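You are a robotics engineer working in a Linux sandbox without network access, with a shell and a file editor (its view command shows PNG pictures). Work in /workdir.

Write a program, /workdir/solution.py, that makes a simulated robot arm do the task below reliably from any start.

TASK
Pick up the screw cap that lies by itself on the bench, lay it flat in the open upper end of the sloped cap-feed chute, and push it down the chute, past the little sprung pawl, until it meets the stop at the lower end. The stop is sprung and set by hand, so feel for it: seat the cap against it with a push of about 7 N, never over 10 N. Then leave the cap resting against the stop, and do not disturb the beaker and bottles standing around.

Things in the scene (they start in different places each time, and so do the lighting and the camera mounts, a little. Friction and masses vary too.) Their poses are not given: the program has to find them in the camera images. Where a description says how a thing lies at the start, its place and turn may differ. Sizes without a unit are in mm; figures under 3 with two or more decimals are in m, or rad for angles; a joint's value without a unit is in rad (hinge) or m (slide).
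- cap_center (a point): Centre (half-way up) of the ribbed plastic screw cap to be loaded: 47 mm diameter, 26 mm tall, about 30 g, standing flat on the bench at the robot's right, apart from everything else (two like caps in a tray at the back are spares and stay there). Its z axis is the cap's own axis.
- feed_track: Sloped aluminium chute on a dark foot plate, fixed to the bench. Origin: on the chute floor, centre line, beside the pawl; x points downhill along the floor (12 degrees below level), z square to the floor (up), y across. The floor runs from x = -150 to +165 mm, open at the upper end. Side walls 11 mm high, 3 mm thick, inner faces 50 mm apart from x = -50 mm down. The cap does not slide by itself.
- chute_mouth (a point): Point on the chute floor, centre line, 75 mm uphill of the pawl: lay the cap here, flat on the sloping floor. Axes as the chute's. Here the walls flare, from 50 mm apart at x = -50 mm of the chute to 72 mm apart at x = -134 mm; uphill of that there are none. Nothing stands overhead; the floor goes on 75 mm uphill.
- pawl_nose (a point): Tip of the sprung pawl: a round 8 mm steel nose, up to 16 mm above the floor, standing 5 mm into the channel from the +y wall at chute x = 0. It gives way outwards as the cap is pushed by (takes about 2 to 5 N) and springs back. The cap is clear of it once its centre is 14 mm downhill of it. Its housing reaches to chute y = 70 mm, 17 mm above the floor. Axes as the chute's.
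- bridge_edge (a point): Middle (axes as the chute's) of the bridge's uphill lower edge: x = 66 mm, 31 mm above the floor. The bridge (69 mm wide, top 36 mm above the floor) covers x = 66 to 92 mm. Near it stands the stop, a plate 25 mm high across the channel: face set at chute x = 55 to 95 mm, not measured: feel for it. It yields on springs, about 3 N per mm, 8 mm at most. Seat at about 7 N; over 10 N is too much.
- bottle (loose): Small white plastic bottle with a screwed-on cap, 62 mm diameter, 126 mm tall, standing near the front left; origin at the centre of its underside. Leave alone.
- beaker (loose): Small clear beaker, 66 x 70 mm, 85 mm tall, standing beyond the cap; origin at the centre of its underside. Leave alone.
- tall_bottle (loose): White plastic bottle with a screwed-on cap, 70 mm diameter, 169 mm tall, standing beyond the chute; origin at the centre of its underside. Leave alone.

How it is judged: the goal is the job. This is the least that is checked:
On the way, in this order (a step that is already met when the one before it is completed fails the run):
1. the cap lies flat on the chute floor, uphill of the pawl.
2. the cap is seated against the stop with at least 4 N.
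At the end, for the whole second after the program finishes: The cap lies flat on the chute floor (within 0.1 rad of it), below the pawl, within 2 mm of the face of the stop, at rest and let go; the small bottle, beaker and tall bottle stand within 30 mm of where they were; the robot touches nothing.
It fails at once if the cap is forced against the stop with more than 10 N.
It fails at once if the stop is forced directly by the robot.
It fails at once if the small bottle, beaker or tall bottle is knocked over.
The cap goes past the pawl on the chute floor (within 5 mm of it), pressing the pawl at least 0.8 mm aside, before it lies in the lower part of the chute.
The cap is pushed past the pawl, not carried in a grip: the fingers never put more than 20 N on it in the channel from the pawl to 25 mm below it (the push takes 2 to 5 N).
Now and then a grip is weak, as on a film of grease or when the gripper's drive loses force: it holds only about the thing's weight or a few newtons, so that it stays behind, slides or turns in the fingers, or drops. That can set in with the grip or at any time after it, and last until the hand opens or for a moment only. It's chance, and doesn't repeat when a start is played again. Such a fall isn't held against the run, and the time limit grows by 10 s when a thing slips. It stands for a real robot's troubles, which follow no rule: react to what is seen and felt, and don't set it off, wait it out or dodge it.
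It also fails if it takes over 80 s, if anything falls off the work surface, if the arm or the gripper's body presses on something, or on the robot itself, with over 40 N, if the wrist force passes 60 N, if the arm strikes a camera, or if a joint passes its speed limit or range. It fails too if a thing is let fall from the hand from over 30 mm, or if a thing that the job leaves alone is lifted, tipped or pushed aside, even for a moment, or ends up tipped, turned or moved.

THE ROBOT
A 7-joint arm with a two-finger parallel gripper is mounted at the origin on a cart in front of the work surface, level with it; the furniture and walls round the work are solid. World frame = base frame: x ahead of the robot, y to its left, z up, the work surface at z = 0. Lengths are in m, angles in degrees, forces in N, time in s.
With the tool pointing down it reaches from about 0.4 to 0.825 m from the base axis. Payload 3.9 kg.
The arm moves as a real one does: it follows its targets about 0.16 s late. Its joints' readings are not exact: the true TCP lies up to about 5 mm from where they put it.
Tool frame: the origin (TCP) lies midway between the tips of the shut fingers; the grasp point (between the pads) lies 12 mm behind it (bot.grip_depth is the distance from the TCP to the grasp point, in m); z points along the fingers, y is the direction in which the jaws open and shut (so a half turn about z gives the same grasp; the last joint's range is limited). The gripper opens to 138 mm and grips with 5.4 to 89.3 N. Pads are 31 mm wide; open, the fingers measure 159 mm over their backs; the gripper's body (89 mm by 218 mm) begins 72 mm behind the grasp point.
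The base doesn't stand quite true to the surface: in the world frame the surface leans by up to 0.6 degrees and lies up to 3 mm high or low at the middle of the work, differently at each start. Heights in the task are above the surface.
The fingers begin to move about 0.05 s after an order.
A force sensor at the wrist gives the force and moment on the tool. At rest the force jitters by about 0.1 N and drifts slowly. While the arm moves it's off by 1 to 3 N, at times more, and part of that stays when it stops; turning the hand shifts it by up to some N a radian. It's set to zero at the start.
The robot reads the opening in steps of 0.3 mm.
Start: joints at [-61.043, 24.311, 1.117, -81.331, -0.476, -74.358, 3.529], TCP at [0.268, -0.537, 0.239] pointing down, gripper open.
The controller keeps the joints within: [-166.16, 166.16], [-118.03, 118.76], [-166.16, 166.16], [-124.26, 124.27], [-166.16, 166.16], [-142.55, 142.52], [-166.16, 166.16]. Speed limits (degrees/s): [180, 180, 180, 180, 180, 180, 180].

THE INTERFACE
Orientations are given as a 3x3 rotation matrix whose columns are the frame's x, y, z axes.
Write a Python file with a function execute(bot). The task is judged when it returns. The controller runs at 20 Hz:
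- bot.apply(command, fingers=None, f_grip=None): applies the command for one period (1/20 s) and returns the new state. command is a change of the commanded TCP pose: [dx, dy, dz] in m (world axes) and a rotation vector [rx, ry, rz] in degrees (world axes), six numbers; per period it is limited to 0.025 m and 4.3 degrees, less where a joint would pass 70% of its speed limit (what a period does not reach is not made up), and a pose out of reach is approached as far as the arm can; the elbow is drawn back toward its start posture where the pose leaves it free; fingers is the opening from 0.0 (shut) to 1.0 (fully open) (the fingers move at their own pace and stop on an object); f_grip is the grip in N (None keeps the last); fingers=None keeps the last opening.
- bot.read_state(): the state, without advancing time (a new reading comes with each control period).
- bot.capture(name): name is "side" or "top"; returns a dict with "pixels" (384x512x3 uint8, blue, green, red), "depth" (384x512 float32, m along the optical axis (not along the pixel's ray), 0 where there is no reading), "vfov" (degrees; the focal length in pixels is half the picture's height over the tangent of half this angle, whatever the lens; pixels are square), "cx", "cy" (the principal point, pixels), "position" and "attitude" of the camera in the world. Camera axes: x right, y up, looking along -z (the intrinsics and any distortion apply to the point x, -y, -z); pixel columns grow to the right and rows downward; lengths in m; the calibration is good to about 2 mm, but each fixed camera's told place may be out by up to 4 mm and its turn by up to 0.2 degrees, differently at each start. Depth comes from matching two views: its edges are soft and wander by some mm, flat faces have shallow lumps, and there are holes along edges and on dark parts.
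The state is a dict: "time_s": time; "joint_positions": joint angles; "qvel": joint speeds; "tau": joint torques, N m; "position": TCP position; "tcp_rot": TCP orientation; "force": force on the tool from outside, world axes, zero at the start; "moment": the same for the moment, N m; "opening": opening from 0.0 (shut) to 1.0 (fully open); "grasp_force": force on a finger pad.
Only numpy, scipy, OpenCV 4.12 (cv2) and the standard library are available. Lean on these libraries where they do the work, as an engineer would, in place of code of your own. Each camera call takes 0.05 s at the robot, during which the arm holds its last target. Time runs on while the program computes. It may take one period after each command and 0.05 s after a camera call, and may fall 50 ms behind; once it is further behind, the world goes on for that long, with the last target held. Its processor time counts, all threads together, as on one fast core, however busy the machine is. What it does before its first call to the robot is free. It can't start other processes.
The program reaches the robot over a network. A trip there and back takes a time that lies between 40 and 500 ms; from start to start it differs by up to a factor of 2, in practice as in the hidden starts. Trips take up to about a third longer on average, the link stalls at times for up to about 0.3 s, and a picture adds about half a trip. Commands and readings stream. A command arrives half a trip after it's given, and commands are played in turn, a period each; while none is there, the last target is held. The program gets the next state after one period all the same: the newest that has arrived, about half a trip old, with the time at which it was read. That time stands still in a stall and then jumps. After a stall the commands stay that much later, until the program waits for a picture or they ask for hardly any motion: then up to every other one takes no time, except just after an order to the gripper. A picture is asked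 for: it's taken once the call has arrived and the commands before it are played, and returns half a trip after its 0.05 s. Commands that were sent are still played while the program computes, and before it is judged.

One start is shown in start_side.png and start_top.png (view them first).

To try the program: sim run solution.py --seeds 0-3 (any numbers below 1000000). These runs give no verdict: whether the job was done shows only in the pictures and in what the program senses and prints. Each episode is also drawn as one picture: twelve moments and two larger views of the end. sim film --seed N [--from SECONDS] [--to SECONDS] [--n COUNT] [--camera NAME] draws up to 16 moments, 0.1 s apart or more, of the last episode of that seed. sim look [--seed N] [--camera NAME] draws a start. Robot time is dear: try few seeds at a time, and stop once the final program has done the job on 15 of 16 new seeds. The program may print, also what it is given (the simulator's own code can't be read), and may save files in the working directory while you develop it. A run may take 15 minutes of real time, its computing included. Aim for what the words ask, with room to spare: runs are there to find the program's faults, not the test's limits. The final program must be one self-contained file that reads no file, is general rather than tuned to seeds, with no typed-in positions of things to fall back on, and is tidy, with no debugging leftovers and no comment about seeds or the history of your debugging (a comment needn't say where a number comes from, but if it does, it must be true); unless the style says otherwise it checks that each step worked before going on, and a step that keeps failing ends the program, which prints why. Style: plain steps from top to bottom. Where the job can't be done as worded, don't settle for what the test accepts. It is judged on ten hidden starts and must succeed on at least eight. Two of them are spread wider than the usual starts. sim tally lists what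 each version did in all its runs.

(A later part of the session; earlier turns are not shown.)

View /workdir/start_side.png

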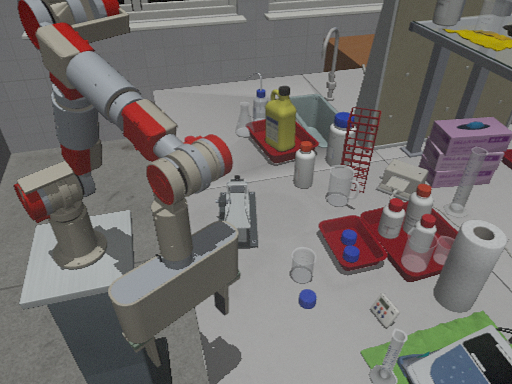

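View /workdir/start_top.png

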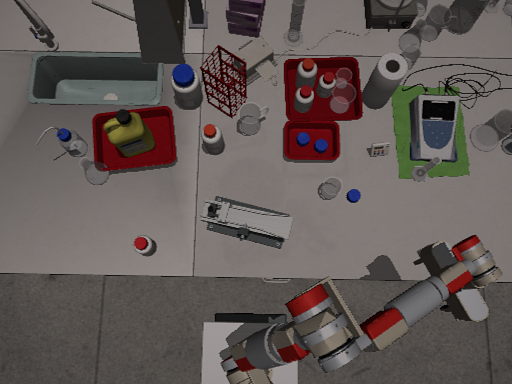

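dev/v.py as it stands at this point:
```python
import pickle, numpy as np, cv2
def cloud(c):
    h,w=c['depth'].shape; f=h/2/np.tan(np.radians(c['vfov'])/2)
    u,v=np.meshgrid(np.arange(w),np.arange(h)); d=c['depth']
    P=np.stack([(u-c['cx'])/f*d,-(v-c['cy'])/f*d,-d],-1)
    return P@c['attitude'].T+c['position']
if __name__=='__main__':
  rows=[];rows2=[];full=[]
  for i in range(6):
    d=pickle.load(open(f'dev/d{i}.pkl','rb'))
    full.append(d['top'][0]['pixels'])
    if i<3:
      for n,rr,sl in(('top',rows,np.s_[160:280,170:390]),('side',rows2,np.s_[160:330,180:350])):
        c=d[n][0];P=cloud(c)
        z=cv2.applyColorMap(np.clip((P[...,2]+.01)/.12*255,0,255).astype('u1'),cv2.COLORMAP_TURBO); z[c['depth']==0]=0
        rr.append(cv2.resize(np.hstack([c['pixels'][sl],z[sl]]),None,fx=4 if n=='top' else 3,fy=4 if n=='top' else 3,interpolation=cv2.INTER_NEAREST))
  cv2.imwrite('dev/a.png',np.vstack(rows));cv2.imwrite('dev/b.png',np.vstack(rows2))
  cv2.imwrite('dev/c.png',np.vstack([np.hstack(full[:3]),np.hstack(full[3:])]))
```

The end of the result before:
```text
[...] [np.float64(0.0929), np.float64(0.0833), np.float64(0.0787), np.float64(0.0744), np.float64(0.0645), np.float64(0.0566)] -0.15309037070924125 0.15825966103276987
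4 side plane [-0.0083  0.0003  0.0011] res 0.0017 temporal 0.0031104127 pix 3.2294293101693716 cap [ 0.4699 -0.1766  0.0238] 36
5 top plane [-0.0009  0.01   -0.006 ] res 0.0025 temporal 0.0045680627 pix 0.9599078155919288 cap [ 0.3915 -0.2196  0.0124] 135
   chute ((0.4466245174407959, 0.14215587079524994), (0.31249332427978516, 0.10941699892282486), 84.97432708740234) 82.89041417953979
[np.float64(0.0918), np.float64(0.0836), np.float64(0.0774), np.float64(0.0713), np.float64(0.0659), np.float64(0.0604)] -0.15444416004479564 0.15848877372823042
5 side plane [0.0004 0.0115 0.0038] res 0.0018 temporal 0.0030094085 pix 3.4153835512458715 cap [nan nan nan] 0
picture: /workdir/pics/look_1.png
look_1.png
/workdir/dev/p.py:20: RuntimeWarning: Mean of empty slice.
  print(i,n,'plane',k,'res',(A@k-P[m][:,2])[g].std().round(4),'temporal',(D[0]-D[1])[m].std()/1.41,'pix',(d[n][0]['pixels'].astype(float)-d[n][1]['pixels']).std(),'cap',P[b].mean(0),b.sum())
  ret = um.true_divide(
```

```bash
cd /workdir; cat > dev/q.py <<'E'
import pickle, numpy as np, cv2,sys
sys.path.insert(0,'dev')
from v import cloud
np.set_printoptions(precision=4,suppress=True)
from scipy.optimize import least_squares
from scipy.special import expit
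def proj(c,P):
    f=192/np.tan(np.radians(c['vfov'])/2); q=(P-c['position'])@c['attitude']
    return np.stack([c['cx']+f*q[...,0]/-q[...,2],c['cy']-f*q[...,1]/-q[...,2]],-1)
def frame(yaw):
    s=np.radians(12); c,n=np.cos(yaw),np.sin(yaw)
    x=np.array([c*np.cos(s),n*np.cos(s),-np.sin(s)]);y=np.array([-n,c,0]); return np.c_[x,y,np.cross(x,y)]
init=[(.583,-.01,91),(.585,.185,105),(.615,.07,74),(.45,-.032,77),(.515,.066,77),(.458,.142,83)]
ims=[];hs=[]
for i in range(6):
    d=pickle.load(open(f'dev/d{i}.pkl','rb'))
    c=dict(d['top'][0]); D=np.array([k['depth'] for k in d['top']]); ok=(D>0).all(0)
    c['depth']=D.mean(0)*ok; P=cloud(c)
    m=ok&(abs(P[...,2])<.015)&(P[...,0]>.38)&(P[...,0]<.8)&(abs(P[...,1])<.45)
    A=np.c_[P[m][:,0],P[m][:,1],np.ones(m.sum())]; k=np.linalg.lstsq(A,P[m][:,2],rcond=None)[0]
    H=P[...,2]-(k[0]*P[...,0]+k[1]*P[...,1]+k[2])
    c1=dict(c);c1['depth']=np.ones_like(c['depth']); ray=cloud(c1)-c['position']
    x,y,a=init[i]; sel=ok&(np.hypot(P[...,0]-x,P[...,1]-y)<.2)
    def res(p,Hs,r):
        R=frame(p[2]); o=np.array([p[0],p[1],p[3]+k[0]*p[0]+k[1]*p[1]+k[2]])
        cc=(c['position']-o)@R; rr=r@R; q=cc+rr*((.004-cc[2])/rr[:,2])[:,None]
        X,Y=q[:,0],q[:,1]; hw=np.interp(X,[-.134,-.05],[p[5],p[4]])
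        s=lambda v:expit(v/.002)
        floor=p[3]-X*.208
        h=floor*s(hw-abs(Y))*s(X+.15)*s(.165-X)
        h=np.maximum(h,(floor+.036)*s(.0345-abs(Y))*s(X-.066)*s(.092-X))
        h=np.maximum(h,(floor+.017)*s(.07-Y)*s(Y-.02)*s(.013-abs(X)))
        return h-Hs,q
    p=np.array([x,y,np.radians(a),.066,.028,.039])
    for it in range(2):
        q=res(p,H[sel],ray[sel])[1]; g=(abs(q[:,1])<.08)&(q[:,0]>-.17)&(q[:,0]<.18)
        p=least_squares(lambda p:res(p,H[sel][g],ray[sel][g])[0],p,loss='soft_l1',f_scale=.01,x_scale=.01).x
    print(p,np.degrees(p[2]))
    R=frame(p[2]); o=np.array([p[0],p[1],p[3]+k[0]*p[0]+k[1]*p[1]+k[2]])
    X,Y=np.meshgrid(np.arange(-.18,.19,.0005),np.arange(.08,-.06,-.0005))
    W=o+np.stack([X,Y,0*X],-1)@R.T; row=[]
    for n in('top','side'):
        uv=proj(d[n][0],W).astype('f4'); im=np.mean([k['pixels'] for k in d[n]],0).astype('f4')
        r=cv2.remap(im,uv[...,0],uv[...,1],cv2.INTER_CUBIC); r=np.clip(r*230/np.percentile(r,97),0,255).astype('u1')
        for xx,yy in[(-.15,.039),(-.15,-.039),(-.05,.025),(-.05,-.025),(0,.02),(.165,.028),(.165,-.028),(.05,.025),(.05,-.025),(-.075,0)]:
            cv2.circle(r,(int((xx+.18)/.0005),int((.08-yy)/.0005)),2,(0,0,255),-1)
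        row.append(r)
        if n=='top': hs.append(cv2.remap(np.where(ok,(P-o)@R[:,2],np.nan).astype('f4'),uv[...,0],uv[...,1],cv2.INTER_LINEAR))
    ims.append(np.hstack(row))
cv2.imwrite('dev/a.png',np.vstack(ims))
h=np.nanmean(hs,0); print(np.round(h[::10,::30]*1000).astype(int))
E
python3 dev/q.py 2>&1
```

View /workdir/dev/a.png

```text
/workdir/dev/q.py:51: RuntimeWarning: Mean of empty slice
  h=np.nanmean(hs,0); print(np.round(h[::10,::30]*1000).astype(int))
/workdir/dev/q.py:51: RuntimeWarning: invalid value encountered in cast
  h=np.nanmean(hs,0); print(np.round(h[::10,::30]*1000).astype(int))
[ 0.5723 -0.0108  1.6152  0.0661  0.0389  0.0382] 92.54301793927496
[0.5769 0.176  1.8388 0.0665 0.0401 0.0399] 105.35574101322358
[0.6038 0.0655 1.2729 0.0668 0.0394 0.0398] 72.93171457595932
[ 0.4438 -0.0366  1.3187  0.0682  0.0392  0.0372] 75.55678552241596
[0.5051 0.0624 1.3218 0.067  0.0405 0.0372] 75.73311584270981
[0.4506 0.1361 1.4351 0.0678 0.0395 0.0384] 82.22537577757161
[[                -105                 -100                 -100
                   -96                  -91                  -88
                   -82                  -79                  -75
                   -73                  -69                  -66
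                   -64                  -62                  -58
                   -55                  -52                  -49
                   -45                  -42                  -39
                   -36                  -34                  -31
                   -30]
 [                -102                 -101                  -99
                   -95                  -88                  -86
                   -82                  -78                  -75
                   -71                  -67                  -65
                   -63                  -61                  -57
                   -55                  -52                  -48
                   -44                  -42                  -39
                   -36                  -34                  -31
                   -30]
 [                -104                 -101                  -99
                   -92                  -86                  -84
                   -79                  -76                  -71
                   -68                  -66                  -62
                   -54                  -58                  -56
                   -52                  -48                  -46
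                   -43                  -40                  -37
                   -35                  -33                  -32
                   -29]
 [                -104                 -102                 -100
                   -91                  -82                  -81
                   -79                  -75                  -71
                   -67                  -64                  -57
                   -24                  -52                  -54
                   -50                  -47                  -44
                   -40                  -37                  -36
                   -34                  -33                  -31
                   -28]
 [                -105                 -100                  -98
                   -91                  -82                  -79
                   -77                  -73                  -70
                   -66                  -62                  -48
                    -2                  -43                  -52
                   -49                  -46                  -43
                   -39                  -35                  -32
                   -34                  -33                  -30
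                   -28]
 [                -103                 -100                  -98
                   -90                  -82                  -80
                   -78                  -74                  -71
                   -67                  -64                  -12
                     7                  -26                  -51
                   -47                  -45                  -43
                   -39                  -35                  -29
                   -35                  -32                  -30
                   -28]
 [                -104                 -102                  -98
                   -89                  -82                  -80
                   -77                  -74                  -71
                   -68                  -62                   -4
                    14                    2                  -50
                   -48                  -44                  -42
                   -40                  -35                  -30
                   -37                  -33                  -31
                   -28]
 [                -103                 -100                  -94
                   -84                  -79                  -77
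                   -72                  -71                  -70
                   -67                  -60                    4
                    16                    5                  -46
                   -44                  -41                  -38
                   -35                  -32                  -29
                   -32                  -32                  -30
                   -28]
 [                -104                 -101                  -90
                   -62 -9223372036854775808                  -67
                   -60                  -53                  -60
                   -60                  -53                    2
                    16                    8                  -34
                   -30                  -29                  -31
                   -23                  -21                  -22
                   -22                  -22                  -28
                   -29]
 [                -104                  -99                  -59
                   -17 -9223372036854775808                  -25
                   -18                  -16                  -21
                   -23 -9223372036854775808                    2
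                    13                    7                  -14
                   -10                   -9                   -4
                    -1                   -7                   -7
                    -9                  -10                  -21
                   -29]
 [                -103                 -100 -9223372036854775808
                    -3                   -8                   -3
                    -2                   -2                   -6
                    -7                   -7                    3
                    10                    4                   -3
                    -2                    0                   13
                    19                    6                    1
                     0                    0                  -16
                   -29]
 [                -102                  -99 -9223372036854775808
                    -3                   -2                   -2
                     0                    0                    1
                     3                    1                    3
                     8                    4                    2
                     0                    2                   19
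                    30                   15                    6
                     6                    3                  -12
                   -29]
 [                -102                  -98 -9223372036854775808
                    -2                   -2                   -2
                    -2                   -1                    1
                     2                    2                    1
                     5                    1                    0
                    -1                    2                   18
                    33                   18                    9
                     8                    4                  -13
                   -29]
 [                -103                 -100 -9223372036854775808
                    -1                   -3                   -2
                    -4                   -2                   -1
                     0                   -1                   -1
                     1                   -1                   -2
                    -2                    1                   19
                    35                   20                   14
                    10                    4                  -16
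                   -30]
 [                -105                  -99 -9223372036854775808
                    -1                   -2                   -3
                    -4                   -3                   -1
                    -3                   -1                   -3
                    -1                   -2                   -3
                    -1                    2                   20
                    35                   21                   20
                    13                    4                  -17
                   -28]
 [                -103                  -99 -9223372036854775808
                    -1                   -2                   -2
                    -4                   -3                   -2
                    -3                   -1                   -2
                    -2                   -2                   -3
                    -1                    2                   19
                    35                   21                   20
                    15                    4                  -16
                   -28]
 [                -103                 -101 -9223372036854775808
                    -2                   -2                   -2
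                    -3                   -2                   -3
                    -3                   -1                   -1
                    -1                   -2                   -3
                    -1                    2                   18
                    35                   20                   22
                    16                    4                  -16
                   -27]
 [                -104                  -99 -9223372036854775808
                    -3                   -3                   -2
                    -2                   -4                   -2
                     0                   -1                    0
                    -2                   -2                   -3
                    -1                    3                   17
                    35                   21                   20
                    20                    2                  -17
                   -28]
 [                -104                 -102 -9223372036854775808
                    -2                   -2                   -2
                    -4                   -3                   -3
                     0                   -1                    0
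                    -2                   -1                   -3
                    -1                    2                   18
                    35                   21                   16
                    18                    8                  -18
                   -27]
 [                -104                 -101 -9223372036854775808
                    -1                   -3                   -2
                    -3                   -2                   -1
                    -1                    0                    0
                    -1                   -2                   -1
                    -2                    1                   18
                    35                   24                   20
                    13                    5                  -17
                   -28]
 [                -105                 -104 -9223372036854775808
                    -2                   -2                   -2
                    -1                   -1                   -2
                    -1                    0                    0
                    -1                    0                   -2
                     0                    1                   18
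                    35                   24                   21
                    15                    3                  -17
                   -28]
 [                -106                 -102                  -41
                    -1                   -2                   -3
                    -2                   -1                    0
                     1                    2                    1
                     1                    0                    0
                     2                    4                   20
                    36                   22                   14
                    12                    5                  -14
                   -26]
 [                -107                 -102                  -34
                    -5                   -3                   -5
                    -2                    0                    1
                     2                    3                    2
                    -3                   -2                   -3
                    -1                    1                   20
                    34                   17                    6
                     5                    2                  -15
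                   -28]
 [                -107                 -103 -9223372036854775808
                   -13                   -8                  -13
                   -12                   -4                   -3
                    -9                   -4                  -12
                    -8                  -16                  -14
                   -13                   -7                   15
                    35                    6                   -5
                    -9                  -12                  -22
                   -26]
 [                -107                 -104                  -88
                   -47 -9223372036854775808                  -62
                   -50                  -34                  -25
                   -42                  -48 -9223372036854775808
  -9223372036854775808                  -39                  -40
                   -30                  -29                    6
                    27                  -12                  -20
                   -25                  -26                  -28
                   -28]
 [                -106                 -103                  -98
                   -91                  -86                  -79
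                   -74                  -68                  -62
                   -62                  -63                  -57
                   -57                  -53                  -50
                   -45                  -40                  -32
                     0                  -23                  -29
                   -33                  -33                  -32
                   -28]
 [                -106                 -103                  -98
                   -94                  -91                  -88
                   -83                  -78                  -74
                   -71                  -67                  -65
                   -61                  -59                  -55
                   -52                  -48                  -41
                   -29                  -34                  -33
                   -37                  -36                  -32
                   -28]
 [                -106                 -104                  -99
                   -96                  -92                  -88
                   -85                  -82                  -76
                   -72                  -70                  -67
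                   -65                  -61                  -58
                   -55                  -51                  -47
                   -41                  -39                  -35
                   -38                  -36                  -31
                   -29]]
```

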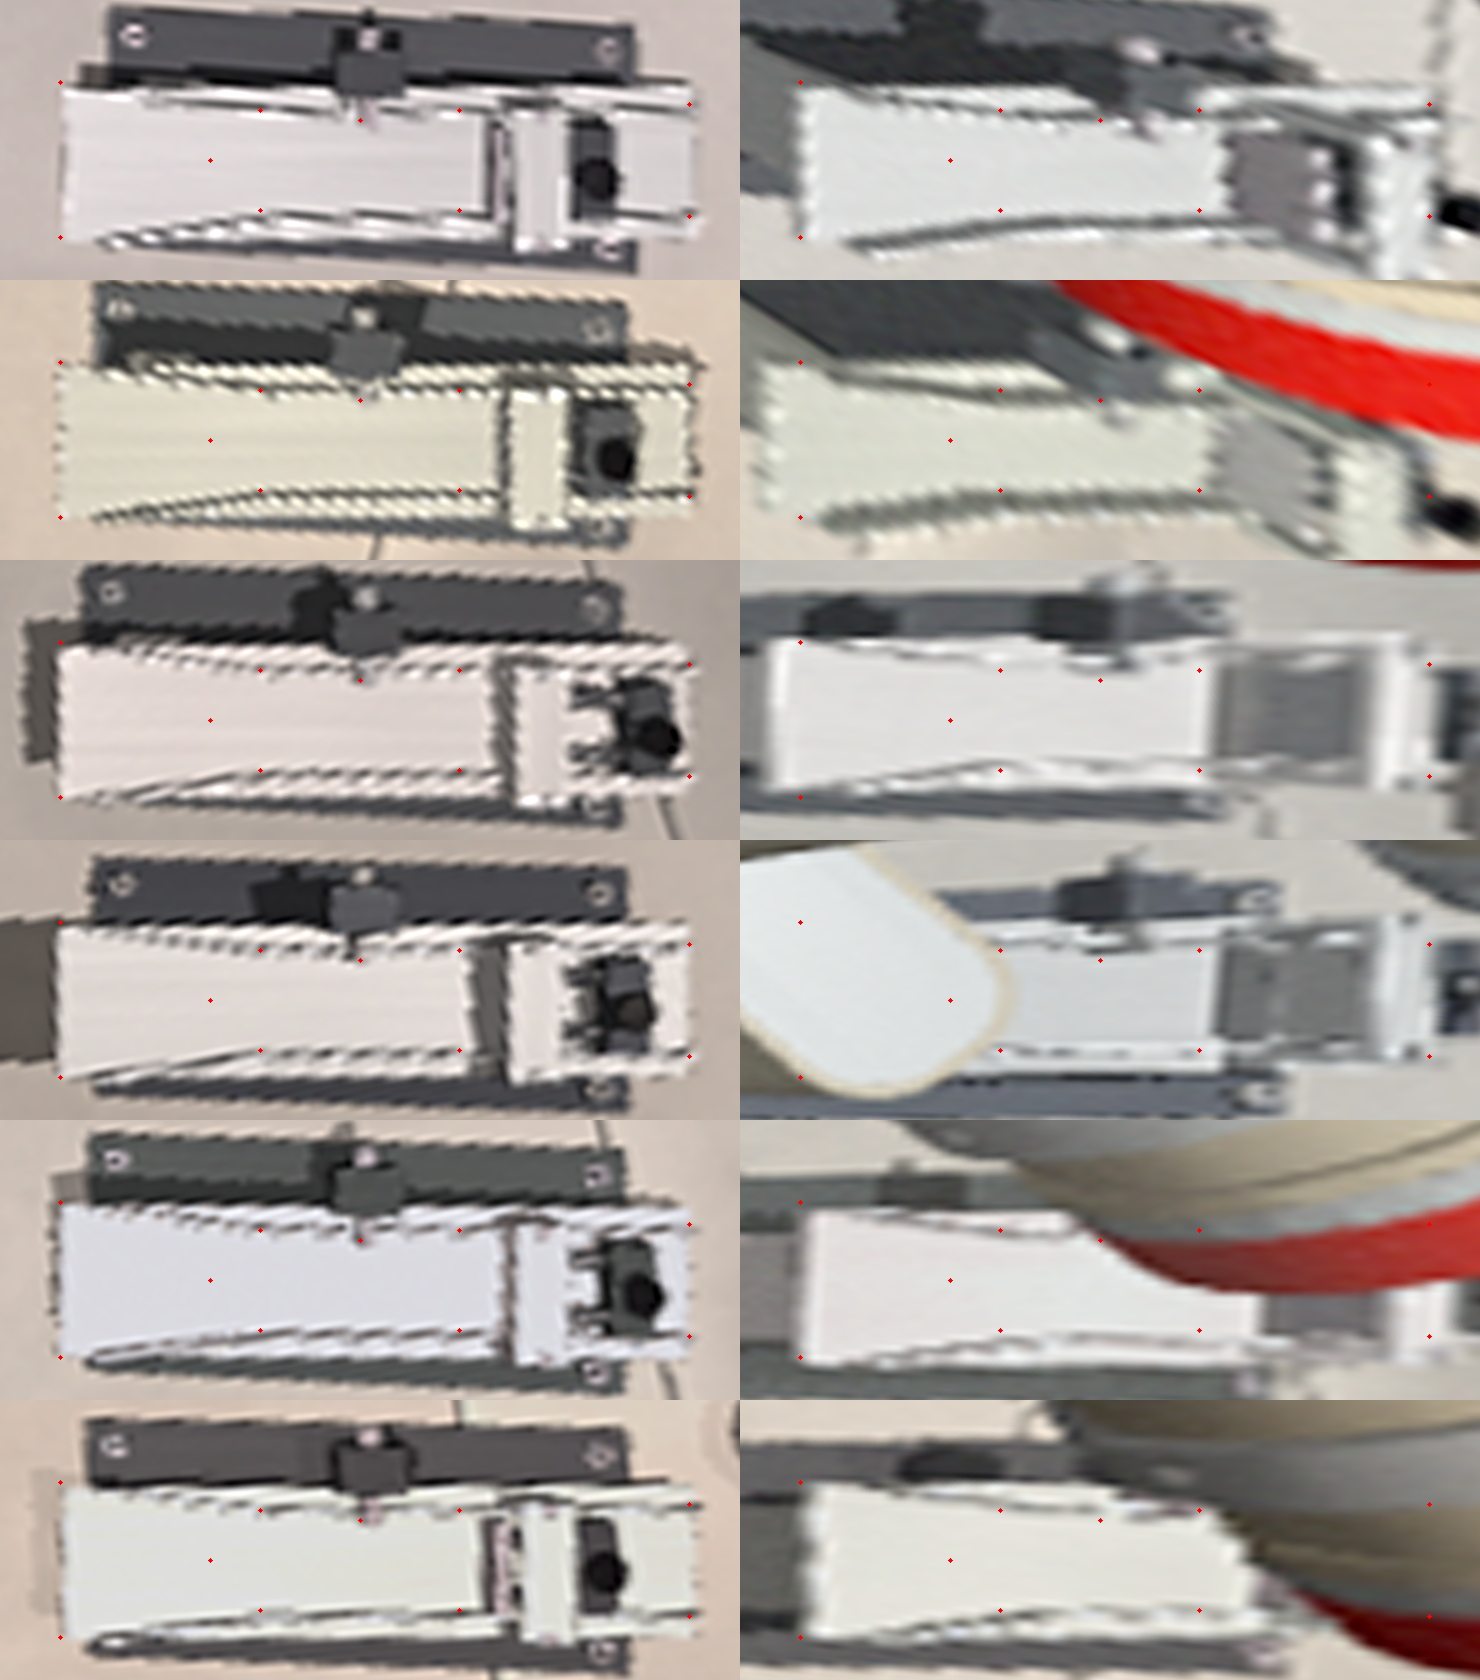

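```bash
cd /workdir; cat > dev/dyn.py <<'E'
import pickle, numpy as np, os
from scipy.spatial.transform import Rotation as Rot
def execute(bot):
    s=bot.read_state(); log=[]
    st=dict(p=s['position'].copy(),R=s['tcp_rot'].copy(),s=s)
    def step(p,R,f=None,tag=''):
        d=np.r_[p-st['p'],Rot.from_matrix(R@st['R'].T).as_rotvec(degrees=True)]
        st['s']=bot.apply(d,f); st['p']=p.copy(); st['R']=R; log.append((tag,p.copy(),R,st['s']))
    def move(p,R,T,f=None,tag=''):
        p0,R0=st['p'],st['R']; rv=Rot.from_matrix(R@R0.T).as_rotvec(); n=int(T*20)
        for i in range(1,n+1):
            u=i/n; u=u*u*(3-2*u); step(p0+u*(np.array(p)-p0),Rot.from_rotvec(u*rv).as_matrix()@R0,f,tag)
    def hold(T,tag='hold',f=None):
        for i in range(int(T*20)): step(st['p'],st['R'],f,tag)
    R=np.array([[0,-1,0],[-1,0,0],[0,0,-1.]])
    hold(1)
    move([.42,-.1,.2],R,2.5,0.,'go'); hold(1.5)
    move([.42,-.1,.03],R,1.5,None,'down'); hold(1.5)
    for i in range(80): step(st['p']+[0,.0001,0],R,None,'slow')
    hold(1)
    for i in range(60): step(st['p']+[0,.0005,0],R,None,'mid')
    hold(1)
    f0=st['s']['force']
    for i in range(200):
        step(st['p']+[0,0,-.0003],R,None,'touch')
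        if st['s']['force'][2]-f0[2]>6: break
    hold(1.5)
    for i in range(40): step(st['p']+[0,0,.0003],R,None,'up')
    hold(1.5,'open',1.)
    i=0
    while os.path.exists(f'/workdir/dev/l{i}.pkl'): i+=1
    pickle.dump(log,open(f'/workdir/dev/l{i}.pkl','wb'))
E
sim run dev/dyn.py --seeds 1
cat > dev/show.py <<'E'
import pickle,sys,numpy as np
from scipy.spatial.transform import Rotation as Rot
np.set_printoptions(precision=1,suppress=True,linewidth=200,floatmode='fixed')
L=pickle.load(open(sys.argv[1],'rb'))
for i,(t,p,R,s) in enumerate(L):
    if i%3==0: print(i,t,round(s['time_s'],2),p*1e3,(s['position']-p)*1e3,Rot.from_matrix(s['tcp_rot']@R.T).as_rotvec(degrees=True),s['force'],round(s['opening']*138,1))
E
python3 dev/show.py dev/l0.pkl
```

```text
seed 1: ran (29.44 s)
  peaks (forces smoothed over 0.04 s; joint_speed as a share of its limit): {'wrist_N': 20.3, 'joint_speed': 0.28}
seed 1 drawn, picture: /workdir/pics/film_7_1.png
1 run
0 hold 0.02 [ 268.0 -532.5  234.8] [0.1 0.0 0.0] [-0.0 -0.0  0.0] [ 0.2 -0.2 -0.1] 137.9
3 hold 0.17 [ 268.0 -532.5  234.8] [0.0 0.0 0.1] [-0.0 -0.0  0.0] [0.1 0.3 0.1] 137.9
6 hold 0.32 [ 268.0 -532.5  234.8] [0.0 0.0 0.1] [-0.0 -0.0  0.0] [0.0 0.2 0.1] 137.9
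9 hold 0.47 [ 268.0 -532.5  234.8] [0.0 0.0 0.0] [-0.0 -0.0  0.0] [0.0 0.3 0.2] 137.9
12 hold 0.62 [ 268.0 -532.5  234.8] [0.0 0.0 0.0] [-0.0 -0.0  0.0] [0.0 0.1 0.0] 137.9
15 hold 0.77 [ 268.0 -532.5  234.8] [0.0 0.0 0.1] [-0.0 -0.0  0.0] [ 0.1  0.2 -0.0] 137.9
18 hold 0.92 [ 268.0 -532.5  234.8] [0.0 0.0 0.1] [-0.0 -0.0  0.0] [0.0 0.1 0.0] 137.9
21 go 1.07 [ 268.7 -530.5  234.7] [-0.7 -2.0  0.2] [-0.0 -0.0  0.1] [-0.0  0.2  0.0] 137.9
24 go 1.22 [ 272.3 -520.4  233.8] [ -4.1 -12.0   1.4] [-0.0 -0.0  0.7] [-0.7 -0.2 -0.3] 115.0
27 go 1.37 [ 278.4 -502.9  232.4] [ -5.9 -27.5   5.5] [-0.7 -0.3  1.3] [ 0.3 -0.9  1.4] 74.8
30 go 1.52 [ 286.9 -479.0  230.5] [-10.5 -37.3   6.5] [-0.6 -0.1  1.9] [-0.1 -0.8  0.3] 33.9
33 go 1.67 [ 297.1 -449.8  228.2] [-13.7 -45.9   7.4] [-0.7  0.0  2.5] [-0.8  0.2 -0.1] 2.8
36 go 1.82 [ 308.8 -416.5  225.5] [-16.1 -53.0   8.3] [-0.7  0.1  2.9] [-0.2  0.2  0.4] 0.6
39 go 1.97 [ 321.5 -380.3  222.6] [-17.8 -58.2   9.0] [-0.7  0.1  3.3] [-0.4  0.6  0.4] 0.6
42 go 2.12 [ 334.9 -342.2  219.5] [-18.7 -61.5   9.5] [-0.7  0.1  3.5] [-0.4  0.1 -0.3] 0.6
45 go 2.27 [ 348.6 -303.3  216.4] [-20.6 -64.0   9.9] [-0.7  0.0  3.3] [ 0.1 -0.4  0.5] 0.6
48 go 2.42 [ 362.1 -264.8  213.3] [-21.0 -63.4  10.0] [-0.5  0.0  3.2] [-0.3 -0.8  0.6] 0.6
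51 go 2.57 [ 375.1 -227.8  210.3] [-20.9 -61.6   9.9] [-0.5  0.1  3.1] [-0.4  0.1 -0.7] 0.6
54 go 2.72 [ 387.2 -193.4  207.5] [-20.2 -58.1   9.7] [-0.4  0.2  2.9] [-0.4 -0.8  0.3] 0.6
57 go 2.87 [ 397.9 -162.8  205.1] [-18.5 -52.6   9.3] [-0.4  0.3  2.6] [-0.6  0.4 -0.1] 0.6
60 go 3.02 [ 407.0 -137.0  203.0] [-15.4 -44.2   8.8] [-0.4  0.3  2.5] [-0.6 -0.3 -0.2] 0.6
63 go 3.17 [ 414.0 -117.2  201.4] [-12.1 -34.4   8.1] [-0.4  0.3  2.1] [-1.0 -0.5  0.1] 0.6
66 go 3.32 [ 418.4 -104.5  200.4] [ -8.9 -24.1   7.5] [-0.5  0.3  1.5] [-1.1  0.1 -0.3] 0.6
69 go 3.47 [ 420.0 -100.0  200.0] [ -4.9 -12.1   7.6] [-0.5  0.2  0.8] [-0.7  0.2  0.2] 0.6
72 hold 3.62 [ 420.0 -100.0  200.0] [-1.5 -3.6  7.2] [-0.6  0.1  0.3] [-0.5 -0.0 -0.2] 0.6
75 hold 3.77 [ 420.0 -100.0  200.0] [-0.7 -1.5  4.8] [-0.6  0.3  0.2] [-0.9  0.2 -0.5] 0.6
78 hold 3.92 [ 420.0 -100.0  200.0] [-1.6 -3.2  3.1] [-0.6  0.5 -0.1] [-1.2 -0.0 -0.2] 0.6
81 hold 4.07 [ 420.0 -100.0  200.0] [-2.5 -4.2  2.1] [-0.6  0.6 -0.2] [-0.9  0.0  0.1] 0.6
84 hold 4.22 [ 420.0 -100.0  200.0] [-1.4 -4.4  2.7] [-0.6  0.5 -0.2] [-1.0 -0.4  0.1] 0.6
87 hold 4.37 [ 420.0 -100.0  200.0] [-0.5 -4.3  3.2] [-0.6  0.4 -0.2] [-1.1 -0.2  0.1] 0.6
90 hold 4.52 [ 420.0 -100.0  200.0] [ 0.1 -4.2  3.5] [-0.6  0.3 -0.2] [-1.1 -0.3 -0.2] 0.6
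93 hold 4.67 [ 420.0 -100.0  200.0] [ 0.3 -4.1  3.6] [-0.6  0.3 -0.2] [-1.2 -0.4 -0.2] 0.6
96 hold 4.82 [ 420.0 -100.0  200.0] [ 0.4 -4.1  3.7] [-0.6  0.3 -0.2] [-1.1 -0.1 -0.2] 0.6
99 hold 4.97 [ 420.0 -100.0  200.0] [ 0.4 -4.1  3.7] [-0.6  0.3 -0.2] [-1.3 -0.3 -0.2] 0.6
102 down 5.12 [ 420.0 -100.0  195.2] [ 0.5 -4.1  8.4] [-0.6  0.3 -0.2] [-1.1 -0.3  0.1] 0.6
105 down 5.27 [ 420.0 -100.0  182.3] [ 1.8 -4.3 20.2] [-0.6  0.1 -0.2] [-1.3 -0.0  0.0] 0.6
108 down 5.42 [ 420.0 -100.0  163.3] [ 7.1 -5.1 32.1] [-0.7 -0.6 -0.2] [-0.5 -0.6  0.3] 0.6
111 down 5.57 [ 420.0 -100.0  140.2] [ 2.2 -4.4 37.7] [-0.6  0.1 -0.2] [0.1 0.0 0.6] 0.6
114 down 5.72 [ 420.0 -100.0  115.0] [ 1.6 -4.3 41.8] [-0.6  0.3 -0.2] [-1.4 -0.3 -0.3] 0.6
117 down 5.87 [ 420.0 -100.0   89.8] [ 1.6 -4.2 42.8] [-0.5  0.3 -0.2] [-0.8 -0.3  0.2] 0.6
120 down 6.02 [ 420.0 -100.0   66.7] [ 1.7 -4.2 40.8] [-0.5  0.3 -0.2] [-1.0  0.2 -0.1] 0.6
123 down 6.17 [ 420.0 -100.0   47.7] [ 1.8 -4.2 35.6] [-0.5  0.3 -0.2] [-0.9 -0.5 -0.1] 0.6
126 down 6.32 [ 420.0 -100.0   34.8] [ 1.7 -4.1 27.4] [-0.5  0.3 -0.2] [-1.3 -0.2 -0.6] 0.6
129 down 6.47 [ 420.0 -100.0   30.0] [ 1.5 -4.1 15.9] [-0.5  0.3 -0.2] [-0.8 -0.3 -0.7] 0.6
132 hold 6.62 [ 420.0 -100.0   30.0] [ 0.8 -4.0  6.6] [-0.5  0.3 -0.2] [-1.0 -0.2 -0.6] 0.6
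135 hold 6.77 [ 420.0 -100.0   30.0] [ 0.7 -4.1  4.3] [-0.6  0.3 -0.2] [-1.0 -0.4  0.2] 0.6
138 hold 6.92 [ 420.0 -100.0   30.0] [ 0.6 -4.1  4.0] [-0.6  0.3 -0.2] [-1.0 -0.1  0.1] 0.6
141 hold 7.07 [ 420.0 -100.0   30.0] [ 0.2 -4.0  3.7] [-0.6  0.3 -0.2] [-0.7 -0.3  0.1] 0.6
144 hold 7.22 [ 420.0 -100.0   30.0] [-0.1 -4.0  3.5] [-0.5  0.3 -0.2] [-0.9 -0.1  0.2] 0.6
147 hold 7.37 [ 420.0 -100.0   30.0] [-0.5 -3.9  3.4] [-0.5  0.4 -0.2] [-1.1 -0.4  0.3] 0.6
150 hold 7.52 [ 420.0 -100.0   30.0] [-0.8 -3.9  3.2] [-0.5  0.4 -0.2] [-1.1 -0.3  0.3] 0.6
153 hold 7.67 [ 420.0 -100.0   30.0] [-1.1 -3.8  3.1] [-0.5  0.4 -0.2] [-1.0 -0.5  0.2] 0.6
156 hold 7.82 [ 420.0 -100.0   30.0] [-1.5 -3.8  3.0] [-0.5  0.4 -0.2] [-1.0 -0.3  0.5] 0.6
159 hold 7.97 [ 420.0 -100.0   30.0] [-1.7 -3.7  2.8] [-0.5  0.5 -0.2] [-0.7 -0.4  0.3] 0.6
162 slow 8.12 [420.0 -99.7  30.0] [-0.3 -4.3  3.4] [-0.5  0.3 -0.2] [-1.0 -0.3  0.5] 0.6
165 slow 8.27 [420.0 -99.4  30.0] [ 0.2 -4.5  3.5] [-0.6  0.3 -0.2] [-1.1 -0.3  0.0] 0.6
168 slow 8.42 [420.0 -99.1  30.0] [ 0.5 -4.5  3.6] [-0.6  0.3 -0.2] [-1.0 -0.3  0.4] 0.6
171 slow 8.57 [420.0 -98.8  30.0] [ 0.6 -4.5  3.7] [-0.6  0.2 -0.2] [-1.2 -0.3  0.2] 0.6
174 slow 8.72 [420.0 -98.5  30.0] [ 0.5 -4.5  3.7] [-0.6  0.3 -0.2] [-1.2 -0.3  0.1] 0.6
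177 slow 8.87 [420.0 -98.2  30.0] [ 0.4 -4.5  3.7] [-0.6  0.3 -0.2] [-1.2 -0.3  0.3] 0.6
180 slow 9.02 [420.0 -97.9  30.0] [ 0.4 -4.5  3.7] [-0.6  0.3 -0.2] [-1.1 -0.3  0.1] 0.6
183 slow 9.17 [420.0 -97.6  30.0] [ 0.4 -4.5  3.7] [-0.6  0.3 -0.2] [-1.2 -0.5  0.2] 0.6
186 slow 9.32 [420.0 -97.3  30.0] [ 0.4 -4.5  3.7] [-0.6  0.3 -0.2] [-1.2 -0.2  0.1] 0.6
189 slow 9.47 [420.0 -97.0  30.0] [ 0.4 -4.5  3.7] [-0.6  0.3 -0.2] [-1.0 -0.3  0.2] 0.6
192 slow 9.62 [420.0 -96.7  30.0] [ 0.4 -4.5  3.7] [-0.6  0.3 -0.2] [-1.1 -0.2  0.3] 0.6
195 slow 9.77 [420.0 -96.4  30.0] [ 0.4 -4.6  3.7] [-0.6  0.3 -0.2] [-1.0 -0.3  0.4] 0.6
198 slow 9.92 [420.0 -96.1  30.0] [ 0.4 -4.5  3.7] [-0.6  0.3 -0.2] [-1.2 -0.4  0.2] 0.6
201 slow 10.07 [420.0 -95.8  30.0] [ 0.4 -4.5  3.7] [-0.6  0.3 -0.2] [-1.1 -0.2  0.1] 0.6
204 slow 10.22 [420.0 -95.5  30.0] [ 0.4 -4.5  3.7] [-0.6  0.3 -0.2] [-0.9 -0.4  0.1] 0.6
207 slow 10.37 [420.0 -95.2  30.0] [ 0.4 -4.5  3.7] [-0.6  0.3 -0.2] [-1.1 -0.4  0.1] 0.6
210 slow 10.52 [420.0 -94.9  30.0] [ 0.4 -4.5  3.7] [-0.6  0.3 -0.2] [-0.9 -0.5  0.3] 0.6
213 slow 10.67 [420.0 -94.6  30.0] [ 0.4 -4.5  3.7] [-0.6  0.3 -0.2] [-1.0 -0.3  0.2] 0.6
216 slow 10.82 [420.0 -94.3  30.0] [ 0.4 -4.5  3.7] [-0.6  0.3 -0.2] [-0.9 -0.3  0.1] 0.6
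219 slow 10.97 [420.0 -94.0  30.0] [ 0.4 -4.5  3.7] [-0.6  0.3 -0.2] [-0.9 -0.3  0.2] 0.6
222 slow 11.12 [420.0 -93.7  30.0] [ 0.4 -4.5  3.7] [-0.6  0.3 -0.2] [-0.8 -0.4  0.1] 0.6
225 slow 11.27 [420.0 -93.4  30.0] [ 0.3 -4.5  3.7] [-0.6  0.3 -0.2] [-0.8 -0.4 -0.1] 0.6
228 slow 11.42 [420.0 -93.1  30.0] [ 0.3 -4.5  3.7] [-0.6  0.3 -0.2] [-0.8 -0.4  0.0] 0.6
231 slow 11.57 [420.0 -92.8  30.0] [ 0.4 -4.5  3.7] [-0.6  0.3 -0.1] [-0.8 -0.5 -0.1] 0.6
234 slow 11.72 [420.0 -92.5  30.0] [ 0.4 -4.5  3.7] [-0.6  0.3 -0.2] [-0.8 -0.7  0.0] 0.6
237 slow 11.87 [420.0 -92.2  30.0] [ 0.4 -4.5  3.7] [-0.6  0.3 -0.2] [-0.9 -0.5 -0.0] 0.6
240 hold 12.02 [420.0 -92.0  30.0] [ 0.4 -4.4  3.7] [-0.6  0.3 -0.2] [-0.7 -0.6  0.0] 0.6
243 hold 12.17 [420.0 -92.0  30.0] [ 0.4 -4.1  3.7] [-0.5  0.3 -0.2] [-0.9 -0.6 -0.0] 0.6
246 hold 12.32 [420.0 -92.0  30.0] [ 0.3 -4.1  3.7] [-0.6  0.3 -0.2] [-0.9 -0.6  0.0] 0.6
249 hold 12.47 [420.0 -92.0  30.0] [ 0.3 -4.1  3.7] [-0.5  0.3 -0.2] [-0.8 -0.6  0.2] 0.6
252 hold 12.62 [420.0 -92.0  30.0] [ 0.2 -4.1  3.7] [-0.5  0.3 -0.2] [-0.8 -0.6  0.2] 0.6
255 hold 12.77 [420.0 -92.0  30.0] [ 0.2 -4.0  3.6] [-0.5  0.3 -0.2] [-1.0 -0.6  0.3] 0.6
258 hold 12.92 [420.0 -92.0  30.0] [ 0.1 -4.0  3.6] [-0.5  0.3 -0.2] [-1.0 -0.5  0.3] 0.6
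261 mid 13.07 [420.0 -91.0  30.0] [ 0.1 -5.0  3.6] [-0.5  0.3 -0.2] [-0.9 -0.6  0.2] 0.6
264 mid 13.22 [420.0 -89.5  30.0] [ 0.1 -6.2  3.6] [-0.6  0.3 -0.2] [-0.7 -0.8  0.4] 0.6
267 mid 13.37 [420.0 -88.0  30.0] [ 0.4 -6.3  3.6] [-0.5  0.3 -0.1] [-0.7 -0.3  0.4] 0.6
270 mid 13.52 [420.0 -86.5  30.0] [ 0.7 -6.4  3.6] [-0.5  0.3 -0.2] [-0.9 -0.2  0.3] 0.6
273 mid 13.67 [420.0 -85.0  30.0] [ 1.0 -6.4  3.7] [-0.6  0.3 -0.2] [-0.7 -0.3  0.0] 0.6
276 mid 13.82 [420.0 -83.5  30.0] [ 1.6 -6.5  3.7] [-0.6  0.2 -0.2] [-0.7 -0.4 -0.3] 0.6
279 mid 13.97 [420.0 -82.0  30.0] [ 2.0 -6.6  3.7] [-0.6  0.2 -0.2] [-1.2 -0.2 -0.2] 0.6
282 mid 14.12 [420.0 -80.5  30.0] [ 2.4 -6.6  3.7] [-0.6  0.2 -0.2] [-0.9 -0.4 -0.1] 0.6
285 mid 14.27 [420.0 -79.0  30.0] [ 2.7 -6.7  3.6] [-0.6  0.2 -0.2] [-0.6 -0.4  0.2] 0.6
288 mid 14.42 [420.0 -77.5  30.0] [ 0.7 -6.4  2.9] [-0.6  0.4 -0.2] [-1.4 -0.3 -0.4] 0.6
291 mid 14.57 [420.0 -76.0  30.0] [ 0.4 -6.4  3.2] [-0.6  0.4 -0.2] [-1.3 -0.3 -0.1] 0.6
294 mid 14.72 [420.0 -74.5  30.0] [ 0.3 -6.3  3.5] [-0.5  0.3 -0.2] [-1.1 -0.3  0.1] 0.6
297 mid 14.87 [420.0 -73.0  30.0] [ 0.5 -6.3  3.7] [-0.6  0.3 -0.2] [-1.1 -0.3  0.0] 0.6
300 mid 15.02 [420.0 -71.5  30.0] [ 0.5 -6.3  3.7] [-0.6  0.3 -0.2] [-1.0 -0.7  0.1] 0.6
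303 mid 15.17 [420.0 -70.0  30.0] [ 0.4 -6.4  3.7] [-0.6  0.3 -0.2] [-1.2 -0.6  0.1] 0.6
306 mid 15.32 [420.0 -68.5  30.0] [ 0.4 -6.4  3.7] [-0.6  0.3 -0.2] [-0.9 -0.2 -0.3] 0.6
309 mid 15.47 [420.0 -67.0  30.0] [ 0.4 -6.3  3.7] [-0.6  0.3 -0.2] [-0.9 -0.6 -0.0] 0.6
312 mid 15.62 [420.0 -65.5  30.0] [ 0.4 -6.4  3.7] [-0.6  0.3 -0.2] [-1.0 -0.6 -0.1] 0.6
315 mid 15.77 [420.0 -64.0  30.0] [ 0.4 -6.4  3.7] [-0.6  0.3 -0.2] [-1.0 -0.2 -0.3] 0.6
318 mid 15.92 [420.0 -62.5  30.0] [ 0.4 -6.3  3.7] [-0.6  0.3 -0.2] [-1.1 -0.2 -0.1] 0.6
321 hold 16.07 [420.0 -62.0  30.0] [ 0.4 -5.4  3.7] [-0.6  0.3 -0.2] [-1.4 -0.6 -0.1] 0.6
324 hold 16.22 [420.0 -62.0  30.0] [ 0.4 -4.2  3.7] [-0.5  0.3 -0.2] [-1.2 -0.6  0.1] 0.6
327 hold 16.37 [420.0 -62.0  30.0] [ 0.4 -4.1  3.7] [-0.6  0.3 -0.2] [-1.2 -0.6  0.1] 0.6
330 hold 16.52 [420.0 -62.0  30.0] [ 0.4 -4.1  3.7] [-0.6  0.3 -0.2] [-1.3 -0.5  0.0] 0.6
333 hold 16.67 [420.0 -62.0  30.0] [ 0.4 -4.1  3.7] [-0.6  0.3 -0.2] [-1.2 -0.5 -0.0] 0.6
336 hold 16.82 [420.0 -62.0  30.0] [ 0.4 -4.1  3.7] [-0.6  0.3 -0.2] [-1.4 -0.5  0.3] 0.6
339 hold 16.97 [420.0 -62.0  30.0] [ 0.3 -4.1  3.7] [-0.6  0.3 -0.2] [-1.2 -0.6  0.1] 0.6
342 touch 17.12 [420.0 -62.0  29.1] [ 0.3 -4.1  4.6] [-0.6  0.3 -0.2] [-1.2 -0.6  0.0] 0.6
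345 touch 17.27 [420.0 -62.0  28.2] [ 0.8 -4.1  5.5] [-0.6  0.2 -0.2] [-1.1 -0.6 -0.0] 0.6
348 touch 17.42 [420.0 -62.0  27.3] [ 1.5 -4.1  6.4] [-0.6  0.1 -0.2] [-1.2 -0.4 -0.0] 0.6
351 touch 17.57 [420.0 -62.0  26.4] [ 1.0 -4.0  6.9] [-0.5  0.1 -0.2] [-1.4 -0.4  0.0] 0.6
354 touch 17.72 [420.0 -62.0  25.5] [ 0.9 -4.1  6.4] [-0.5  0.1 -0.2] [-1.0 -0.0 -0.1] 0.6
357 touch 17.87 [420.0 -62.0  24.6] [ 0.7 -4.1  5.7] [-0.5  0.2 -0.2] [-0.7 -0.1  0.2] 0.6
360 touch 18.02 [420.0 -62.0  23.7] [ 0.5 -4.1  5.3] [-0.6  0.3 -0.2] [-1.1 -0.2  0.1] 0.6
363 touch 18.17 [420.0 -62.0  22.8] [ 0.4 -4.1  5.1] [-0.6  0.3 -0.2] [-1.1 -0.4  0.3] 0.6
366 touch 18.32 [420.0 -62.0  21.9] [ 0.4 -4.1  5.0] [-0.6  0.3 -0.2] [-0.9 -0.4  0.1] 0.6
369 touch 18.47 [420.0 -62.0  21.0] [ 0.4 -4.1  5.1] [-0.6  0.3 -0.2] [-1.1 -0.5  0.4] 0.6
372 touch 18.62 [420.0 -62.0  20.1] [ 0.4 -4.1  5.1] [-0.6  0.3 -0.2] [-0.9 -0.2  0.1] 0.6
375 touch 18.77 [420.0 -62.0  19.2] [ 0.4 -4.1  5.1] [-0.6  0.3 -0.2] [-0.9 -0.2  0.2] 0.6
378 touch 18.92 [420.0 -62.0  18.3] [ 0.4 -4.1  5.0] [-0.6  0.3 -0.2] [-1.0 -0.6  0.2] 0.6
381 touch 19.07 [420.0 -62.0  17.4] [ 0.4 -4.1  5.1] [-0.6  0.3 -0.2] [-0.9 -0.7  0.1] 0.6
384 touch 19.22 [420.0 -62.0  16.5] [ 0.4 -4.1  5.1] [-0.6  0.3 -0.2] [-0.9 -0.7  0.2] 0.6
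387 touch 19.37 [420.0 -62.0  15.6] [ 0.4 -4.1  5.1] [-0.6  0.3 -0.2] [-0.8 -0.7  0.1] 0.6
390 touch 19.52 [420.0 -62.0  14.7] [ 0.4 -4.1  5.1] [-0.6  0.3 -0.2] [-0.9 -0.6  0.1] 0.6
393 touch 19.67 [420.0 -62.0  13.8] [ 0.4 -4.1  5.1] [-0.6  0.3 -0.2] [-1.1 -0.5  0.1] 0.6
396 touch 19.82 [420.0 -62.0  12.9] [ 0.4 -4.1  5.1] [-0.6  0.3 -0.2] [-1.0 -0.6  0.1] 0.6
399 touch 19.97 [420.0 -62.0  12.0] [ 0.4 -4.1  5.1] [-0.6  0.3 -0.2] [-0.9 -0.3  0.1] 0.6
402 touch 20.12 [420.0 -62.0  11.1] [ 0.4 -4.1  5.1] [-0.6  0.3 -0.2] [-1.2 -0.3  0.0] 0.6
405 touch 20.27 [420.0 -62.0  10.2] [ 0.4 -4.1  5.1] [-0.6  0.3 -0.2] [-0.9 -0.3 -0.1] 0.6
408 touch 20.42 [420.0 -62.0   9.3] [ 0.4 -4.1  5.1] [-0.6  0.3 -0.2] [-0.8 -0.2 -0.2] 0.6
411 touch 20.57 [420.0 -62.0   8.4] [ 0.4 -4.0  5.1] [-0.6  0.3 -0.2] [-0.9 -0.6 -0.0] 0.6
414 touch 20.72 [420.0 -62.0   7.5] [ 0.4 -4.1  5.1] [-0.6  0.3 -0.2] [-0.9 -0.7  0.2] 0.6
417 touch 20.87 [420.0 -62.0   6.6] [ 0.4 -4.1  5.1] [-0.6  0.3 -0.2] [-1.0 -0.8  0.1] 0.6
420 touch 21.02 [420.0 -62.0   5.7] [ 0.4 -4.1  5.1] [-0.6  0.3 -0.2] [-1.0 -0.6  0.2] 0.6
423 touch 21.17 [420.0 -62.0   4.8] [ 0.4 -4.1  5.1] [-0.6  0.3 -0.2] [-0.9 -0.5  0.1] 0.6
426 touch 21.32 [420.0 -62.0   3.9] [ 0.4 -4.1  5.1] [-0.6  0.3 -0.2] [-1.1 -0.6  0.2] 0.6
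429 touch 21.47 [420.0 -62.0   3.0] [ 0.4 -4.1  5.1] [-0.6  0.3 -0.2] [-1.0 -0.5  0.1] 0.6
432 touch 21.62 [420.0 -62.0   2.1] [ 0.4 -4.1  5.1] [-0.6  0.3 -0.2] [-1.0 -0.3  0.3] 0.6
435 touch 21.77 [420.0 -62.0   1.2] [ 0.4 -4.1  5.1] [-0.6  0.3 -0.2] [-1.0 -0.3  0.3] 0.6
438 touch 21.92 [420.0 -62.0   0.3] [ 0.4 -4.1  5.1] [-0.6  0.3 -0.2] [-1.1 -0.3  0.3] 0.6
441 touch 22.07 [420.0 -62.0  -0.6] [ 0.4 -4.1  5.1] [-0.6  0.3 -0.2] [-0.7 -0.3  0.2] 0.6
444 touch 22.22 [420.0 -62.0  -1.5] [ 0.4 -4.1  5.1] [-0.6  0.3 -0.2] [-1.0 -0.3  0.2] 0.6
447 touch 22.37 [420.0 -62.0  -2.4] [ 0.4 -4.0  5.1] [-0.6  0.3 -0.2] [-1.0 -0.3  0.2] 0.6
450 touch 22.52 [420.0 -62.0  -3.3] [ 0.4 -4.1  5.1] [-0.6  0.3 -0.2] [-1.0 -0.5  0.3] 0.6
453 touch 22.67 [420.0 -62.0  -4.2] [ 0.4 -4.1  5.1] [-0.6  0.3 -0.2] [-1.0 -0.4  0.3] 0.6
456 touch 22.82 [420.0 -62.0  -5.1] [ 0.4 -4.1  5.1] [-0.6  0.3 -0.2] [-0.9 -0.3  0.4] 0.6
459 touch 22.97 [420.0 -62.0  -6.0] [ 0.4 -4.1  5.2] [-0.6  0.3 -0.2] [-1.3  0.3  3.9] 0.6
462 hold 23.12 [420.0 -62.0  -6.6] [ 0.4 -4.1  5.6] [-0.5  0.3 -0.2] [-2.8  1.0 12.6] 0.6
465 hold 23.27 [420.0 -62.0  -6.6] [ 0.4 -4.1  5.6] [-0.5  0.3 -0.2] [-3.9  1.8 19.5] 0.6
468 hold 23.42 [420.0 -62.0  -6.6] [ 0.4 -4.1  5.6] [-0.5  0.3 -0.2] [-4.2  1.8 20.4] 0.6
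471 hold 23.57 [420.0 -62.0  -6.6] [ 0.4 -4.1  5.6] [-0.5  0.3 -0.2] [-4.4  1.8 20.3] 0.6
474 hold 23.72 [420.0 -62.0  -6.6] [ 0.4 -4.1  5.6] [-0.5  0.3 -0.2] [-4.3  1.8 20.3] 0.6
477 hold 23.87 [420.0 -62.0  -6.6] [ 0.4 -4.1  5.6] [-0.5  0.3 -0.2] [-4.4  1.9 20.4] 0.6
480 hold 24.02 [420.0 -62.0  -6.6] [ 0.4 -4.1  5.6] [-0.5  0.3 -0.2] [-4.2  1.9 20.3] 0.6
483 hold 24.17 [420.0 -62.0  -6.6] [ 0.4 -4.1  5.6] [-0.5  0.3 -0.2] [-4.3  1.9 20.2] 0.6
486 hold 24.32 [420.0 -62.0  -6.6] [ 0.4 -4.1  5.6] [-0.5  0.3 -0.2] [-4.3  1.7 20.2] 0.6
489 hold 24.47 [420.0 -62.0  -6.6] [ 0.4 -4.1  5.6] [-0.5  0.3 -0.2] [-4.3  1.8 20.4] 0.6
492 up 24.62 [420.0 -62.0  -6.3] [ 0.4 -4.1  5.3] [-0.5  0.3 -0.2] [-4.2  1.8 20.3] 0.6
495 up 24.77 [420.0 -62.0  -5.4] [ 0.4 -4.1  4.4] [-0.5  0.3 -0.2] [-4.2  1.8 20.3] 0.6
498 up 24.92 [420.0 -62.0  -4.5] [ 0.4 -4.1  3.5] [-0.5  0.3 -0.2] [-4.3  1.9 20.3] 0.6
501 up 25.07 [420.0 -62.0  -3.6] [ 0.4 -4.1  2.6] [-0.5  0.3 -0.2] [-4.0  1.8 19.5] 0.6
504 up 25.22 [420.0 -62.0  -2.7] [ 0.4 -4.1  1.7] [-0.6  0.3 -0.2] [-2.7  1.6 17.1] 0.6
507 up 25.37 [420.0 -62.0  -1.8] [ 0.4 -4.1  0.9] [-0.6  0.3 -0.2] [-1.2  1.0 14.6] 0.6
510 up 25.52 [420.0 -62.0  -0.9] [ 0.4 -4.1 -0.1] [-0.6  0.3 -0.2] [-0.5  0.8 12.6] 0.6
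513 up 25.67 [420.0 -62.0  -0.0] [ 0.4 -4.1 -0.9] [-0.6  0.3 -0.2] [-0.4  0.4  6.5] 0.6
516 up 25.82 [420.0 -62.0   0.9] [-0.3 -4.0 -1.5] [-0.6  0.4 -0.2] [-0.7  0.0 -0.1] 0.6
519 up 25.97 [420.0 -62.0   1.8] [-3.8 -3.4 -0.4] [-0.5  0.9 -0.3] [-1.3 -0.1  0.3] 0.6
522 up 26.12 [420.0 -62.0   2.7] [-2.8 -3.7  0.7] [-0.5  0.6 -0.2] [-0.7 -0.6 -0.2] 0.6
525 up 26.27 [420.0 -62.0   3.6] [-2.4 -3.8  1.4] [-0.5  0.6 -0.2] [-1.0 -0.6 -0.1] 0.6
528 up 26.42 [420.0 -62.0   4.5] [-0.7 -3.9  2.0] [-0.5  0.4 -0.2] [-1.1 -0.5 -0.2] 0.6
531 up 26.57 [420.0 -62.0   5.4] [-0.1 -4.0  2.2] [-0.5  0.3 -0.2] [-0.9 -0.3 -0.3] 0.6
534 open 26.72 [420.0 -62.0   5.4] [ 0.2 -4.1  3.2] [-0.5  0.3 -0.2] [-1.1 -0.3 -0.0] 2.5
537 open 26.87 [420.0 -62.0   5.4] [ 0.3 -4.1  3.6] [-0.5  0.3 -0.2] [-0.9 -0.5  0.1] 36.7
540 open 27.02 [420.0 -62.0   5.4] [ 0.3 -4.1  3.7] [-0.6  0.3 -0.2] [-0.9 -0.4  0.0] 77.2
543 open 27.17 [420.0 -62.0   5.4] [ 0.4 -4.1  3.7] [-0.6  0.3 -0.2] [-0.9 -0.4  0.1] 118.1
546 open 27.32 [420.0 -62.0   5.4] [ 0.4 -4.1  3.7] [-0.6  0.3 -0.2] [-0.9 -0.5 -0.0] 137.1
549 open 27.47 [420.0 -62.0   5.4] [ 0.4 -4.1  3.7] [-0.6  0.3 -0.2] [-1.1 -0.5  0.0] 137.9
552 open 27.62 [420.0 -62.0   5.4] [ 0.4 -4.1  3.7] [-0.6  0.3 -0.2] [-0.8 -0.5 -0.0] 137.9
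555 open 27.77 [420.0 -62.0   5.4] [ 0.4 -4.1  3.7] [-0.6  0.3 -0.2] [-1.0 -0.4  0.0] 137.9
558 open 27.92 [420.0 -62.0   5.4] [ 0.4 -4.1  3.7] [-0.6  0.3 -0.2] [-1.1 -0.5 -0.1] 137.9
561 open 28.07 [420.0 -62.0   5.4] [ 0.4 -4.1  3.7] [-0.6  0.3 -0.2] [-1.0 -0.5  0.1] 137.9
```

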